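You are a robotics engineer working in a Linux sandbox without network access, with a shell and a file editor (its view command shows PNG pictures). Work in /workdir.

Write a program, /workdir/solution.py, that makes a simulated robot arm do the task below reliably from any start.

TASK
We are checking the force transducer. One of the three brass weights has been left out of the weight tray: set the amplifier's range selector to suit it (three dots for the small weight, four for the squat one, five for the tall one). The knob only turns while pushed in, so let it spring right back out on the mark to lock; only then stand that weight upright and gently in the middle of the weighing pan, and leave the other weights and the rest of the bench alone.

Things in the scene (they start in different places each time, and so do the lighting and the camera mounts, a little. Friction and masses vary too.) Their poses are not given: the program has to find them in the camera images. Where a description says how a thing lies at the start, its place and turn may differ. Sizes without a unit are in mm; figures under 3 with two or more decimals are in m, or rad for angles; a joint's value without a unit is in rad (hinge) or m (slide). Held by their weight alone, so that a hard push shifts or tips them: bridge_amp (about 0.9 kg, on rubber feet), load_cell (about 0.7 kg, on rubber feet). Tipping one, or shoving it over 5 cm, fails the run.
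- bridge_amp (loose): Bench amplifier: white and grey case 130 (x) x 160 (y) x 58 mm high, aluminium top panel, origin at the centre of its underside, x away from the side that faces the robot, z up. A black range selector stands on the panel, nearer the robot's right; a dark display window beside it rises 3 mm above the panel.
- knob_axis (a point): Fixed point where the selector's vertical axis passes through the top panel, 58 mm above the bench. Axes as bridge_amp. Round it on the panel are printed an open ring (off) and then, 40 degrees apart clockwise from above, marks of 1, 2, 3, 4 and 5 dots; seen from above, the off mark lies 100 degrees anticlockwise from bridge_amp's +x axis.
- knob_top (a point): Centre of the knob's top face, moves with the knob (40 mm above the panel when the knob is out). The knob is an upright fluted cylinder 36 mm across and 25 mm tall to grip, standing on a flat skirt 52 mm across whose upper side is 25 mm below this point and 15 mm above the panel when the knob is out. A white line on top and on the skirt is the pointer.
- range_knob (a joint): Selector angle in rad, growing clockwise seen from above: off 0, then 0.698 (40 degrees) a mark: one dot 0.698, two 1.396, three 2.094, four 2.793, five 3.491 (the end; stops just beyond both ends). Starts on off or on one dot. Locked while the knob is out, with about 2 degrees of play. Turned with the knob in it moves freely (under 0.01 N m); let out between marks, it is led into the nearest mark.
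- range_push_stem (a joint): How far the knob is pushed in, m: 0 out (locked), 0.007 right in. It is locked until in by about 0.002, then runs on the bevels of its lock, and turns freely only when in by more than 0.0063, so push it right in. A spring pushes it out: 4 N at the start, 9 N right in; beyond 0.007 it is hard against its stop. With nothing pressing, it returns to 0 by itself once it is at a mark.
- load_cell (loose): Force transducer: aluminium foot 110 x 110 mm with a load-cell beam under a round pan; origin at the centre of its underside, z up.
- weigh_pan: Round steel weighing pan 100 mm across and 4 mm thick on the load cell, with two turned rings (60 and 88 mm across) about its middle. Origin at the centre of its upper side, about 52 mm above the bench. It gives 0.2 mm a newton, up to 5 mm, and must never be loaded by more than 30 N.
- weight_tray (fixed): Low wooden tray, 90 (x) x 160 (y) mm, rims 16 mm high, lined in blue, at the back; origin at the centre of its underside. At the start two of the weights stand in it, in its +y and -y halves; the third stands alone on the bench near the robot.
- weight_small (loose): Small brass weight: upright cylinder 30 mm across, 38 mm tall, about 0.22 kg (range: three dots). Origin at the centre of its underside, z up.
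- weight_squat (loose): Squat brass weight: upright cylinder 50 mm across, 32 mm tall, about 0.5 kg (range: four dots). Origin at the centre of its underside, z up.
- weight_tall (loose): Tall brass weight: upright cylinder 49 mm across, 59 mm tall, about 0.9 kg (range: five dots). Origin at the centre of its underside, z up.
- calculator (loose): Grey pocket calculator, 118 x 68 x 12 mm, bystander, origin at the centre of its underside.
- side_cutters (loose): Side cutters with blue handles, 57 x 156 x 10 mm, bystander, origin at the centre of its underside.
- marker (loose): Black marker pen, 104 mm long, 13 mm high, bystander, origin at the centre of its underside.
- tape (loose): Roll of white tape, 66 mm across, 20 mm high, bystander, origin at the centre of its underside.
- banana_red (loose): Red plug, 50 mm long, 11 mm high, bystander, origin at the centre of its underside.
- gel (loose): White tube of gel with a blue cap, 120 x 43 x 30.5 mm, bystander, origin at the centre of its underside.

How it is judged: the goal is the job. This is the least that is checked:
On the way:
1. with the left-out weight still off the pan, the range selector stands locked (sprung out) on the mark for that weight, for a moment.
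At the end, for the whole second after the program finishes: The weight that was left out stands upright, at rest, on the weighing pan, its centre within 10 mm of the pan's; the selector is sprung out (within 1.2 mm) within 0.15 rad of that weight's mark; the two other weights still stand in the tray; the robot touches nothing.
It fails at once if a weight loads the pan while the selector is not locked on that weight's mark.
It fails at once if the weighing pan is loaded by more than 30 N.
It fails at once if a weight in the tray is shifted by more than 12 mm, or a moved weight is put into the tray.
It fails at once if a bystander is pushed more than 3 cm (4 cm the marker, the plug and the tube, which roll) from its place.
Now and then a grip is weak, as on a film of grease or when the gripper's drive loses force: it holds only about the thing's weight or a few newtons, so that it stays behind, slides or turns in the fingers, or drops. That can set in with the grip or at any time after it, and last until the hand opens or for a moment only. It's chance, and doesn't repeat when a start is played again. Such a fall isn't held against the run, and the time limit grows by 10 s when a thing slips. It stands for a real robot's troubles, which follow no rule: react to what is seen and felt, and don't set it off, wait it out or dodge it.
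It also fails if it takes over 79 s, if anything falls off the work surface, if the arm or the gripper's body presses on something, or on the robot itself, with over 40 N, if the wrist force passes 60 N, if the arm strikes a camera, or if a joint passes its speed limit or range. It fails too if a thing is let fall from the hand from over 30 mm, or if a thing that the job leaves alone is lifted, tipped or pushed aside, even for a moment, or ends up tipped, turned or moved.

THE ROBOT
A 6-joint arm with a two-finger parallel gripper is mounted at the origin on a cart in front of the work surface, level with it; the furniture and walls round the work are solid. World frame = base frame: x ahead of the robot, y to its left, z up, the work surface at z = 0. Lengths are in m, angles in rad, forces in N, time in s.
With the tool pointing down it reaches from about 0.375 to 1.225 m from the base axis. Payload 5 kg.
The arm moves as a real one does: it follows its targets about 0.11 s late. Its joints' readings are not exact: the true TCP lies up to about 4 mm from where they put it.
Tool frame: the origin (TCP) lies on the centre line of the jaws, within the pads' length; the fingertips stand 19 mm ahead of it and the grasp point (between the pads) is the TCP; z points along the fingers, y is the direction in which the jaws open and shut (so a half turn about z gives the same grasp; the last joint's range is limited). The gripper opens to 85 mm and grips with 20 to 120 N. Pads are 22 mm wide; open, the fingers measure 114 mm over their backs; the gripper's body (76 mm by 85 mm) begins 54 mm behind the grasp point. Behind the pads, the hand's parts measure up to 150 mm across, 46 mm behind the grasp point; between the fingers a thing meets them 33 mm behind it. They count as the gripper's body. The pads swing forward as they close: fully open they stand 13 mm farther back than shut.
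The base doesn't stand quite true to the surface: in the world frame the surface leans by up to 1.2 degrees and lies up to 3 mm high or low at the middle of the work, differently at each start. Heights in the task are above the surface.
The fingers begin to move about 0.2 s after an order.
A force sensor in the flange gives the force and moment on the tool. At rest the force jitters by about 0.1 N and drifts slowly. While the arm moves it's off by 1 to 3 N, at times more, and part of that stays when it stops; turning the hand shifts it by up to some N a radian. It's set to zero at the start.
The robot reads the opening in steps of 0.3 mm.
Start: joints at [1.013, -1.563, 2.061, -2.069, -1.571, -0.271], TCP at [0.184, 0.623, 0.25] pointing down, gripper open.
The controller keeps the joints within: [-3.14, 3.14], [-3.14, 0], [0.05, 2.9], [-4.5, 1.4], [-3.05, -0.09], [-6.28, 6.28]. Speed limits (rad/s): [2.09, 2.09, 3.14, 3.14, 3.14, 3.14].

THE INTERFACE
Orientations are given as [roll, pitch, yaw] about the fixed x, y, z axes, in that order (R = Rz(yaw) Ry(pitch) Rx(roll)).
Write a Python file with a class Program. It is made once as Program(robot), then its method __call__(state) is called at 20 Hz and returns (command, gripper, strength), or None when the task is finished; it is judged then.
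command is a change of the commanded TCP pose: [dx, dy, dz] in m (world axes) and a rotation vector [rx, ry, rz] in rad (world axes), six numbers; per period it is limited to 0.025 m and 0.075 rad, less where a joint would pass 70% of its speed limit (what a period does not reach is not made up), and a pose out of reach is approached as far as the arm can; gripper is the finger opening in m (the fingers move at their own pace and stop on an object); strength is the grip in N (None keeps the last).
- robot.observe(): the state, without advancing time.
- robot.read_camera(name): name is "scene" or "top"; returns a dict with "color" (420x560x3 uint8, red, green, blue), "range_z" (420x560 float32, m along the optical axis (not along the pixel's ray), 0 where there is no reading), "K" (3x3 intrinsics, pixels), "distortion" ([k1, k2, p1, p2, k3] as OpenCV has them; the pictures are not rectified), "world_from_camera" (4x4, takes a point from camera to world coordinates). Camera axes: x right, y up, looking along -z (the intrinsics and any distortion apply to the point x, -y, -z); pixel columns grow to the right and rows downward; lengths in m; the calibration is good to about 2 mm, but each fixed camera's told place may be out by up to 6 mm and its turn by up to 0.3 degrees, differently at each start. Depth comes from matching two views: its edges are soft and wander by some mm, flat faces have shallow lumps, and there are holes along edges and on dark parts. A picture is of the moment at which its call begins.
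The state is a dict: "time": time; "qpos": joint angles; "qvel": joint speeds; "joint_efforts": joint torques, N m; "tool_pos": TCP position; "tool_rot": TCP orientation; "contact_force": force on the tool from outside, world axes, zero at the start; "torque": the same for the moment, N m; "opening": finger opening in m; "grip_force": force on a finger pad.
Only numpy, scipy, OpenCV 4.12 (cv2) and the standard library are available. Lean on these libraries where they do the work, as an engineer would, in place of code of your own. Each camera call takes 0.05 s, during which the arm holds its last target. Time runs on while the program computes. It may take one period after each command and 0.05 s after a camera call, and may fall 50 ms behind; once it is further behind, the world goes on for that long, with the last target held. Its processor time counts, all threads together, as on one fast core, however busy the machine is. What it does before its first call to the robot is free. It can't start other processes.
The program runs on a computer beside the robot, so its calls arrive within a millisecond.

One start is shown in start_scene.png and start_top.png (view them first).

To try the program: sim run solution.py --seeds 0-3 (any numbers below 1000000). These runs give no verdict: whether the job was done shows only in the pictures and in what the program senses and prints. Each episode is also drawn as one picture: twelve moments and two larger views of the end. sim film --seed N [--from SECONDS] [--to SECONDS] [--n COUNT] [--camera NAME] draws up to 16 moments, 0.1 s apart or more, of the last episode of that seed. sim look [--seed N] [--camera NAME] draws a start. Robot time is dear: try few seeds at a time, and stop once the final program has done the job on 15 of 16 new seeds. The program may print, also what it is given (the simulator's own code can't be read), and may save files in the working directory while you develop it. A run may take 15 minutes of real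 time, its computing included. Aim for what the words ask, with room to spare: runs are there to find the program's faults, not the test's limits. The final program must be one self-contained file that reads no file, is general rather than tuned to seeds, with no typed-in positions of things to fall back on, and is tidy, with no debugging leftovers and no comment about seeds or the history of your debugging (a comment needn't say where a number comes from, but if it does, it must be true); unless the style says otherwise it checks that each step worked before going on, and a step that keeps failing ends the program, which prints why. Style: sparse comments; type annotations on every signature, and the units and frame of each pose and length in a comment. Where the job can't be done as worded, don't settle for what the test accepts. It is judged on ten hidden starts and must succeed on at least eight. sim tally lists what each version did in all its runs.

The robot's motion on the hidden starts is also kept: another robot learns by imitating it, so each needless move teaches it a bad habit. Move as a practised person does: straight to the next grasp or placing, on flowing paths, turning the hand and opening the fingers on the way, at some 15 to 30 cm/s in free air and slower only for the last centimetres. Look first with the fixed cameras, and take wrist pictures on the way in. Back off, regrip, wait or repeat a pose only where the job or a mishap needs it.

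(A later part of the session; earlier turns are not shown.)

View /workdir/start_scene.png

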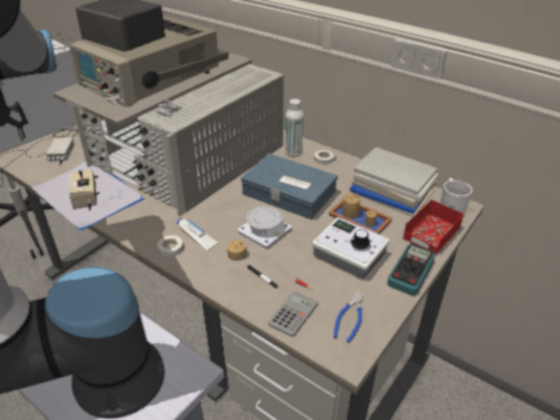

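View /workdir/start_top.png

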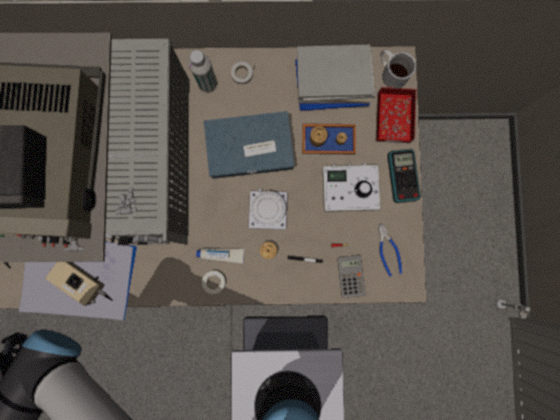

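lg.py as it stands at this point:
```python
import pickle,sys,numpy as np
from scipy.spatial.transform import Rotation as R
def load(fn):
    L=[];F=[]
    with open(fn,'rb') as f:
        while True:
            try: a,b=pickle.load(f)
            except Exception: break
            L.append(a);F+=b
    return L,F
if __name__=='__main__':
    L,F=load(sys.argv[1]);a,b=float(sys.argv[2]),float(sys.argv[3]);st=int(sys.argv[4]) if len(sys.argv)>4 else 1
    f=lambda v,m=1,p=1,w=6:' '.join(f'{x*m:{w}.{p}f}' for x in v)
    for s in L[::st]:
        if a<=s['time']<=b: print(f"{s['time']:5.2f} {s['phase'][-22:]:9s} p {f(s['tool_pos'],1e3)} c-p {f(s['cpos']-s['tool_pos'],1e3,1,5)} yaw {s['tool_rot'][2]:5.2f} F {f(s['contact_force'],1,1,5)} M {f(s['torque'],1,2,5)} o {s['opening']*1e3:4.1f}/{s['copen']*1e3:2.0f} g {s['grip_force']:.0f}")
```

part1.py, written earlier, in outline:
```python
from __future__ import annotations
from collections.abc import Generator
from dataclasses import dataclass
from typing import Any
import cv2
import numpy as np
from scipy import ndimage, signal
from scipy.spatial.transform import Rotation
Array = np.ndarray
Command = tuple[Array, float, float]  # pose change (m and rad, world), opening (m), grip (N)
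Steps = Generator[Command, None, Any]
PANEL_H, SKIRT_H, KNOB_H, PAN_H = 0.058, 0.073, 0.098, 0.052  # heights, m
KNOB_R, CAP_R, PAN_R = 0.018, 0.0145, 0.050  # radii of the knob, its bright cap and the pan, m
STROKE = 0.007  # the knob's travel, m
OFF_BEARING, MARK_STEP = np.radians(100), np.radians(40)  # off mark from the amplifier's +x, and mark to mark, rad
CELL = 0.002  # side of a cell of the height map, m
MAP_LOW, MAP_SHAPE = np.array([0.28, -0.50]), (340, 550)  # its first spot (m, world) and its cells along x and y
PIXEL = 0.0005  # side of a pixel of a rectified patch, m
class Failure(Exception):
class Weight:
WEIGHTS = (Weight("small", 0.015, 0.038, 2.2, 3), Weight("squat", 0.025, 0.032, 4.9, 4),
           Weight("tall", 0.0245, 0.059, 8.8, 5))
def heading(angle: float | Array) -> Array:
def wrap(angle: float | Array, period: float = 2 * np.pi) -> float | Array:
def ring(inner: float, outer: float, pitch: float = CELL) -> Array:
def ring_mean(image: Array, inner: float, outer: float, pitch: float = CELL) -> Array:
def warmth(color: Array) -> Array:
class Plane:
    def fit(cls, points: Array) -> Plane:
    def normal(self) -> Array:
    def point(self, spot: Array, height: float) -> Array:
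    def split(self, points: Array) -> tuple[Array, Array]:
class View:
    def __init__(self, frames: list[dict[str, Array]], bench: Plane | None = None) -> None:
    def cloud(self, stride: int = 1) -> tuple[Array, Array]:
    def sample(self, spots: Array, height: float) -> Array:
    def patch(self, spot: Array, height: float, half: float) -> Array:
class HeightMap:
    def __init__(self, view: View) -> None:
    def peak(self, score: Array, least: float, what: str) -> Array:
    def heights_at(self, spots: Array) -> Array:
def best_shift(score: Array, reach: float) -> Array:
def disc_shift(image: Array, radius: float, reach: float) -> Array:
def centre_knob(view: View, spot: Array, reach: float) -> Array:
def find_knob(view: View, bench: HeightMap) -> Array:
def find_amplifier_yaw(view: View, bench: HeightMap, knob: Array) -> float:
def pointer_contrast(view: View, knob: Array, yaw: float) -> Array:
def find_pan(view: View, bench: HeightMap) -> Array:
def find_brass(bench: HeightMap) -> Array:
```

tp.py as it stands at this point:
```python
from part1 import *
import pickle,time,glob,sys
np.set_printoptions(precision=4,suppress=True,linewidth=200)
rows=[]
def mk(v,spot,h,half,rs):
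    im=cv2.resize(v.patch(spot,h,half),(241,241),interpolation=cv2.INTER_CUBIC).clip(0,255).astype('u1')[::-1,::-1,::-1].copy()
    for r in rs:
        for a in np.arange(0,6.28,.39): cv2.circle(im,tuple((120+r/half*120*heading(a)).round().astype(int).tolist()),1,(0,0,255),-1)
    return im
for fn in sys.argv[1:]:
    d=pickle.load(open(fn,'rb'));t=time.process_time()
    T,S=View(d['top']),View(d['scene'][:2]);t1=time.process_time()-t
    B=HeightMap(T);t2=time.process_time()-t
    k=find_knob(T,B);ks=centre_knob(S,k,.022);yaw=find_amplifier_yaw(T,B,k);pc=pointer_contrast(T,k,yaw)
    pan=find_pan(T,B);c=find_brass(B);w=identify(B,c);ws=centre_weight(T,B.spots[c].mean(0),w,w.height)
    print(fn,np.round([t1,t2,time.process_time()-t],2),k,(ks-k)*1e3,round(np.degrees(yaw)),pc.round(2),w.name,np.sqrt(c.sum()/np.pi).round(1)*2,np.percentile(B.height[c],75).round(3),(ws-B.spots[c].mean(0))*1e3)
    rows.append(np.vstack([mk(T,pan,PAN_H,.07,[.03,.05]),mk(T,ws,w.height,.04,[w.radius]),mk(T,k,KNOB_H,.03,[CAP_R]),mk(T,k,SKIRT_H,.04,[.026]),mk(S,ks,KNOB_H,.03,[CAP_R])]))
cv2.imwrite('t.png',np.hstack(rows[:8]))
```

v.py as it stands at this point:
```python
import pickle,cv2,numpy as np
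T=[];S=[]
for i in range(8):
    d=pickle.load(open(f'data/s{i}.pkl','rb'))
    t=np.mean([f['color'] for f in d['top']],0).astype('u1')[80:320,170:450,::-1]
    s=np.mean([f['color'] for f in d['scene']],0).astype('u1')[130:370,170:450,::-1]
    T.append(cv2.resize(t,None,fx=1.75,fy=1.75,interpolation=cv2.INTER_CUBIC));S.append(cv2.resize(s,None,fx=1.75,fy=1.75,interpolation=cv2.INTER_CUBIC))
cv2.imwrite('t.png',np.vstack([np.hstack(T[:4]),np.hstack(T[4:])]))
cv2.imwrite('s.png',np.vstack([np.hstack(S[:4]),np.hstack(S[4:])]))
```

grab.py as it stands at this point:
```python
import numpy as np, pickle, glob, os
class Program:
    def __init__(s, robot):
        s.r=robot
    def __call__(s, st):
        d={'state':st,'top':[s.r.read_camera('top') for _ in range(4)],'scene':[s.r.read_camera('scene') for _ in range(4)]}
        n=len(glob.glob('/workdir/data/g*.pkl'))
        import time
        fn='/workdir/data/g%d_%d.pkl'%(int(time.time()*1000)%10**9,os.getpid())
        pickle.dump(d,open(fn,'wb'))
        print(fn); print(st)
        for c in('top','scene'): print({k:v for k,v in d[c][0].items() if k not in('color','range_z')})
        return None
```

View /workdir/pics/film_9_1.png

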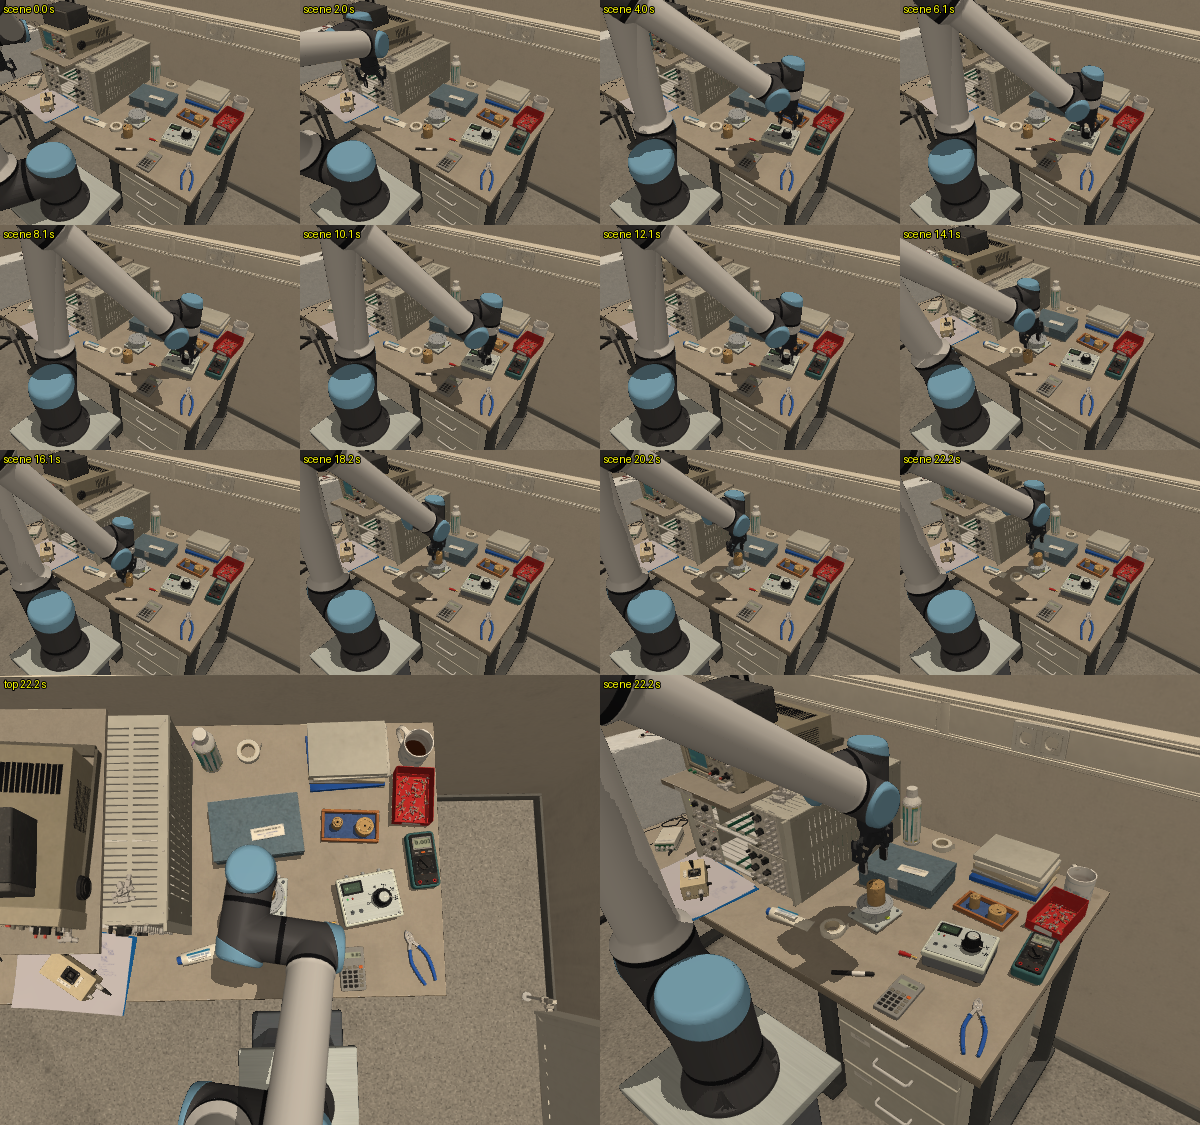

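```bash
cd /workdir; cat > fr.py <<'E'
from lg import *
from part1 import *
import itertools
L,F=load(sys.argv[1])
G=[(k,[f[2] for f in g]) for k,g in itertools.groupby(F,key=lambda f:(f[0],f[1]))]
ims=[]
for (t,n),fs in G:
    im=np.mean([f['color'] for f in fs],0).astype('u1')[130:330,200:440,::-1]
    im=cv2.resize(im,None,fx=2,fy=2,interpolation=cv2.INTER_CUBIC);cv2.putText(im,f'{t:.1f}',(5,20),0,.7,(0,255,255),2);ims.append(im)
while len(ims)%4: ims.append(ims[0]*0)
cv2.imwrite('s.png',np.vstack([np.hstack(ims[i:i+4]) for i in range(0,len(ims),4)]))
T0=View(G[0][1]);B=HeightMap(T0);k=find_knob(T0,B);yaw=find_amplifier_yaw(T0,B,k)
ims=[]
for (t,n),fs in G:
    if n=='top':
        T=View(fs,T0.bench);k1=centre_knob(T,k,.01);print(t,(k1-k)*1e3,pointer_contrast(T,k1,yaw).round(2))
        ims.append(cv2.resize(T.patch(k1,SKIRT_H,.045)[::-1,::-1,::-1].clip(0,255).astype('u1'),None,fx=2.5,fy=2.5))
cv2.imwrite('t.png',np.hstack(ims))
E
python3 fr.py data/r220041_1076.pkl
```

View /workdir/s.png

View /workdir/t.png

```text
0.0 [0. 0.] [-0.01  0.35  0.02 -0.03  0.03 -0.06]
14.6417 [0. 3.] [ 0.01 -0.    0.02 -0.07 -0.01  0.16]
17.4917 [0. 3.] [ 0.02 -0.01  0.01 -0.07  0.01  0.16]
20.6917 [0. 3.] [ 0.01  0.    0.01 -0.08 -0.    0.16]
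```

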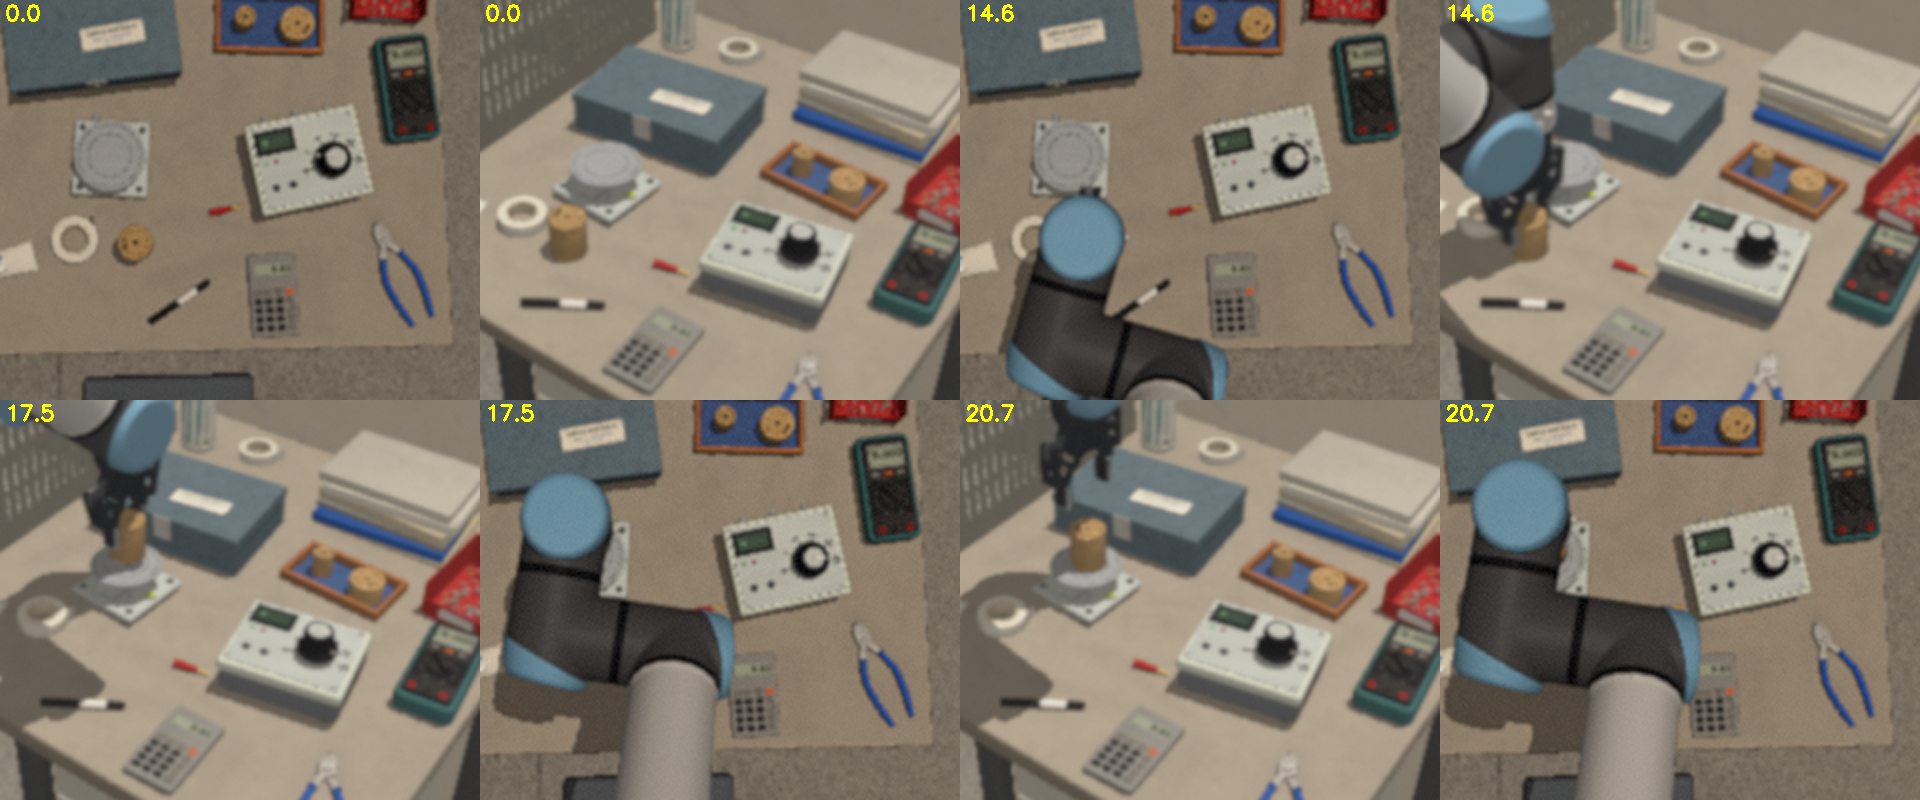

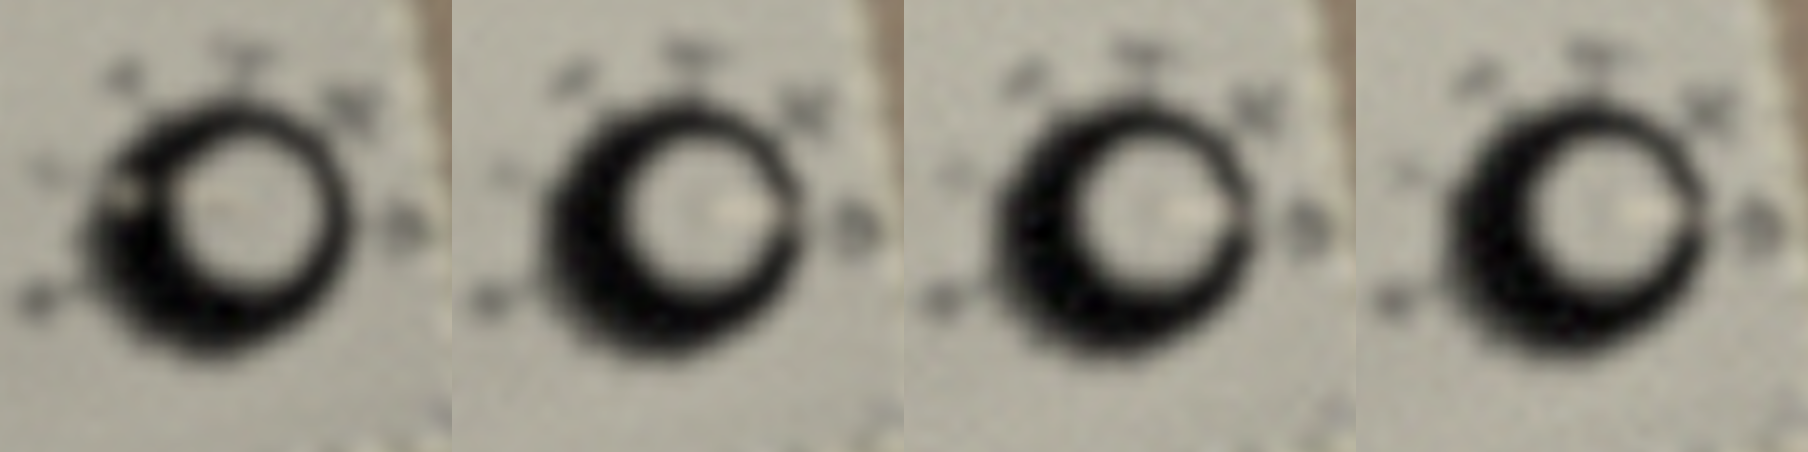

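```bash
cd /workdir; cat > t3.py <<'E'
from part1 import *
import pickle
ims=[]
for i in (6,7,4,5):
    d=pickle.load(open(f'data/s{i}.pkl','rb'))
    T=View(d['top']);B=HeightMap(T);k=find_knob(T,B);yaw=find_amplifier_yaw(T,B,k)
    col=[]
    for h in (PANEL_H,SKIRT_H):
        im=cv2.resize((T.patch(k,h,.045)*1.3)[::-1,::-1,::-1].clip(0,255).astype('u1'),None,fx=2.6,fy=2.6,interpolation=cv2.INTER_CUBIC);c=len(im)/2
        for m in range(6):
            e=-heading(yaw+OFF_BEARING-m*MARK_STEP)[::-1]
            cv2.line(im,tuple((c+e*200).astype(int).tolist()),tuple((c+e*230).astype(int).tolist()),(0,0,255));cv2.circle(im,tuple((c+e*114).astype(int).tolist()),2,(0,0,255))
        col.append(im)
    ims.append(np.vstack(col))
cv2.imwrite('t.png',np.hstack(ims))
E
python3 t3.py
```

View /workdir/t.png

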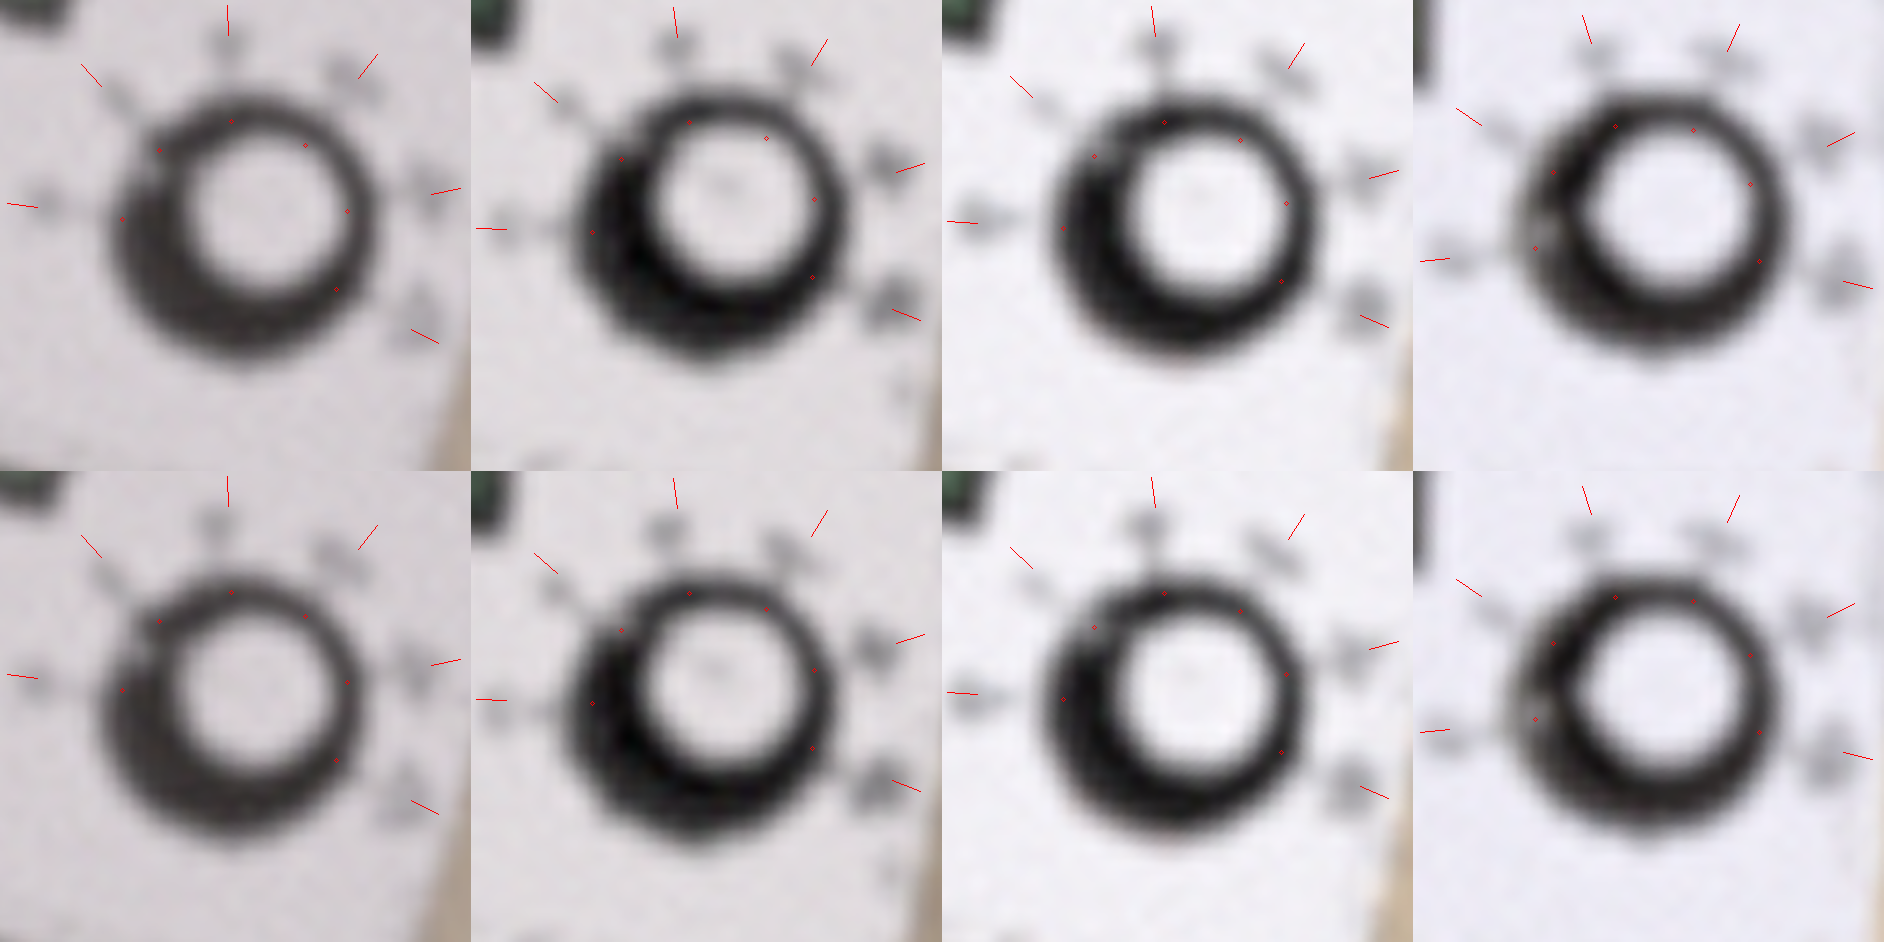

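```bash
cd /workdir; sed -i 's/print(fn); print(st)/print(fn)/; /for c in/d' grab.py; sim run grab.py --seeds 8-31 > out.txt; python3 - <<'E'
import re,os
t=open('out.txt').read()
for s,f in re.findall(r'seed (\d+): ran.*?(/workdir/data/g\S+)',t,re.S): os.rename(f,f'data/s{s}.pkl')
E
python3 tp.py $(seq -f data/s%g.pkl 8 31)
cat > t4.py <<'E'
from part1 import *
import pickle
ims=[]
for i in range(32):
    d=pickle.load(open(f'data/s{i}.pkl','rb'))
    T=View(d['top']);B=HeightMap(T);k=find_knob(T,B);yaw=find_amplifier_yaw(T,B,k)
    sh=disc_shift(-T.patch(k,SKIRT_H,.036).mean(2),.026,.004);print(i,sh*1e3,end='; ')
    im=cv2.resize((T.patch(k,SKIRT_H,.04)*1.3)[::-1,::-1,::-1].clip(0,255).astype('u1'),None,fx=1.5,fy=1.5,interpolation=cv2.INTER_CUBIC);c=len(im)/2
    for m in range(2):
        e=-heading(yaw+OFF_BEARING-m*MARK_STEP)[::-1]
        cv2.line(im,tuple((c+e*80).astype(int).tolist()),tuple((c+e*95).astype(int).tolist()),(0,0,255))
    cv2.putText(im,str(i),(3,18),0,.6,(255,0,0),2);ims.append(im)
cv2.imwrite('t.png',np.vstack([np.hstack(ims[i:i+8]) for i in range(0,32,8)]))
E
python3 t4.py
```

View /workdir/t.png

```text
data/s8.pkl [0.02 0.24 0.51] [ 0.597 -0.158] [ 6.5 -1.5] 15 [ 0.3   0.02 -0.05 -0.04  0.05 -0.05] squat 23.2 0.031 [-2.  -1.5]
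data/s9.pkl [0.02 0.21 0.48] [ 0.6035 -0.204 ] [-12.5   0. ] 7 [-0.01  0.21 -0.02 -0.07  0.05 -0.07] tall 25.0 0.056 [-2.  -2.5]
data/s10.pkl [0.02 0.18 0.48] [ 0.553  -0.2105] [ 5.  -0.5] -17 [ 0.15  0.01 -0.05 -0.02 -0.04 -0.04] squat 23.8 0.029 [ 0. -1.]
data/s11.pkl [0.02 0.2  0.48] [ 0.561  -0.2215] [ 2.  -0.5] -19 [ 0.03  0.25 -0.06  0.01 -0.05 -0.02] tall 25.0 0.058 [-1. -1.]
data/s12.pkl [0.02 0.22 0.49] [ 0.571 -0.189] [ -3.5 -10. ] -11 [ 0.    0.2  -0.05  0.01 -0.02 -0.01] small 14.2 0.039 [-0.5 -2. ]
data/s13.pkl [0.02 0.19 0.48] [ 0.5285 -0.198 ] [-6.5 -3. ] -6 [ 0.16 -0.02 -0.   -0.01  0.03 -0.02] squat 24.4 0.033 [-1. -1.]
data/s14.pkl [0.02 0.21 0.48] [ 0.5285 -0.201 ] [3.  0.5] 6 [ 0.27  0.01 -0.   -0.03  0.02 -0.05] small 15.0 0.034 [-1. -3.]
data/s15.pkl [0.02 0.19 0.48] [ 0.558 -0.162] [ -6.5 -12.5] -19 [-0.09 -0.04 -0.03  0.04 -0.01 -0.  ] squat 24.4 0.033 [-1.  -1.5]
data/s16.pkl [0.02 0.2  0.48] [ 0.582  -0.2095] [8.5 8.5] -7 [-0.01  0.17 -0.06  0.01 -0.01 -0.04] small 15.0 0.035 [-2.  0.]
data/s17.pkl [0.02 0.19 0.48] [ 0.566 -0.21 ] [-0.5 -0.5] -6 [-0.01  0.19 -0.01 -0.04 -0.01 -0.04] small 14.2 0.036 [-0.5 -2.5]
data/s18.pkl [0.02 0.19 0.48] [ 0.6    -0.1965] [ -3.5 -12.5] 12 [ 0.33  0.04 -0.05 -0.07  0.02 -0.1 ] squat 23.8 0.032 [ 0. -2.]
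data/s19.pkl [0.02 0.2  0.48] [ 0.574  -0.2155] [-12.   -4.5] -15 [-0.    0.08 -0.06  0.   -0.02 -0.05] squat 24.0 0.033 [-1.  -0.5]
data/s20.pkl [0.02 0.21 0.49] [ 0.546  -0.2165] [2.  1.5] -2 [-0.    0.09 -0.03 -0.02  0.03 -0.05] squat 24.2 0.033 [-1.  -1.5]
data/s21.pkl [0.02 0.2  0.48] [ 0.5555 -0.2355] [-11.   -7.5] 2 [ 0.01  0.17 -0.01 -0.02  0.02 -0.05] small 14.8 0.036 [-0.5 -2.5]
data/s22.pkl [0.02 0.21 0.5 ] [ 0.567  -0.2435] [-6.   0.5] 7 [ 0.01  0.26 -0.03 -0.04  0.04 -0.06] tall 24.2 0.059 [-0.5 -0.5]
data/s23.pkl [0.02 0.23 0.5 ] [ 0.551 -0.228] [-1.5  3.5] -10 [-0.01  0.26 -0.04 -0.04 -0.02 -0.05] squat 24.2 0.031 [-1.  0.]
data/s24.pkl [0.02 0.19 0.48] [ 0.5475 -0.175 ] [-1.5 -6.5] 4 [ 0.01  0.26 -0.02 -0.04  0.04 -0.03] tall 25.2 0.058 [-1.  -1.5]
data/s25.pkl [0.02 0.23 0.49] [ 0.5435 -0.235 ] [ 0.5 -5.5] -1 [ 0.01  0.23 -0.02 -0.06  0.04 -0.06] squat 24.0 0.031 [-6.5  1.5]
data/s26.pkl [0.02 0.2  0.48] [ 0.5195 -0.2015] [-2.5 -0.5] 3 [-0.04 -0.04  0.02  0.    0.03 -0.01] small 14.8 0.033 [-2. -1.]
data/s27.pkl [0.02 0.21 0.48] [ 0.6005 -0.2025] [-6.  5.] -13 [ 0.    0.26 -0.05  0.01 -0.03 -0.03] tall 24.8 0.057 [-1.  -1.5]
data/s28.pkl [0.02 0.21 0.49] [ 0.5735 -0.1845] [-0.5 -2.5] -21 [-0.02  0.11 -0.05  0.03 -0.03  0.03] tall 24.8 0.06 [-1. -2.]
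data/s29.pkl [0.02 0.19 0.48] [ 0.5205 -0.2085] [ 8.  -7.5] -11 [ 0.01  0.28  0.02  0.01  0.02 -0.05] tall 24.6 0.057 [-1.5 -2. ]
data/s30.pkl [0.02 0.19 0.48] [ 0.577 -0.183] [6.  2.5] 2 [ 0.13 -0.03 -0.08 -0.06  0.   -0.07] squat 24.8 0.033 [-1.  -0.5]
data/s31.pkl [0.02 0.2  0.48] [ 0.5355 -0.198 ] [-10.5  -2.5] 0 [ 0.06 -0.03  0.02 -0.01 -0.02 -0.07] small 14.8 0.036 [-1.  -0.5]
0 [0. 0.]; 1 [-0.5  1. ]; 2 [0. 0.]; 3 [0. 0.]; 4 [0.  0.5]; 5 [0.  0.5]; 6 [-0.5  0.5]; 7 [-0.5  0.5]; 8 [0. 0.]; 9 [0. 0.]; 10 [0.  0.5]; 11 [0. 0.]; 12 [-0.5  0.5]; 13 [0. 1.]; 14 [0.5 1. ]; 15 [0.  0.5]; 16 [0.  0.5]; 17 [-1.   0.5]; 18 [ 0.  -0.5]; 19 [0.5 0.5]; 20 [-0.5  0. ]; 21 [-0.5  1. ]; 22 [ 0.  -0.5]; 23 [0. 0.]; 24 [-0.5  0.5]; 25 [0.5 0. ]; 26 [0.  0.5]; 27 [0.  0.5]; 28 [-0.5  0.5]; 29 [0.  0.5]; 30 [0.5 0. ]; 31 [-0.5  0.5];
```

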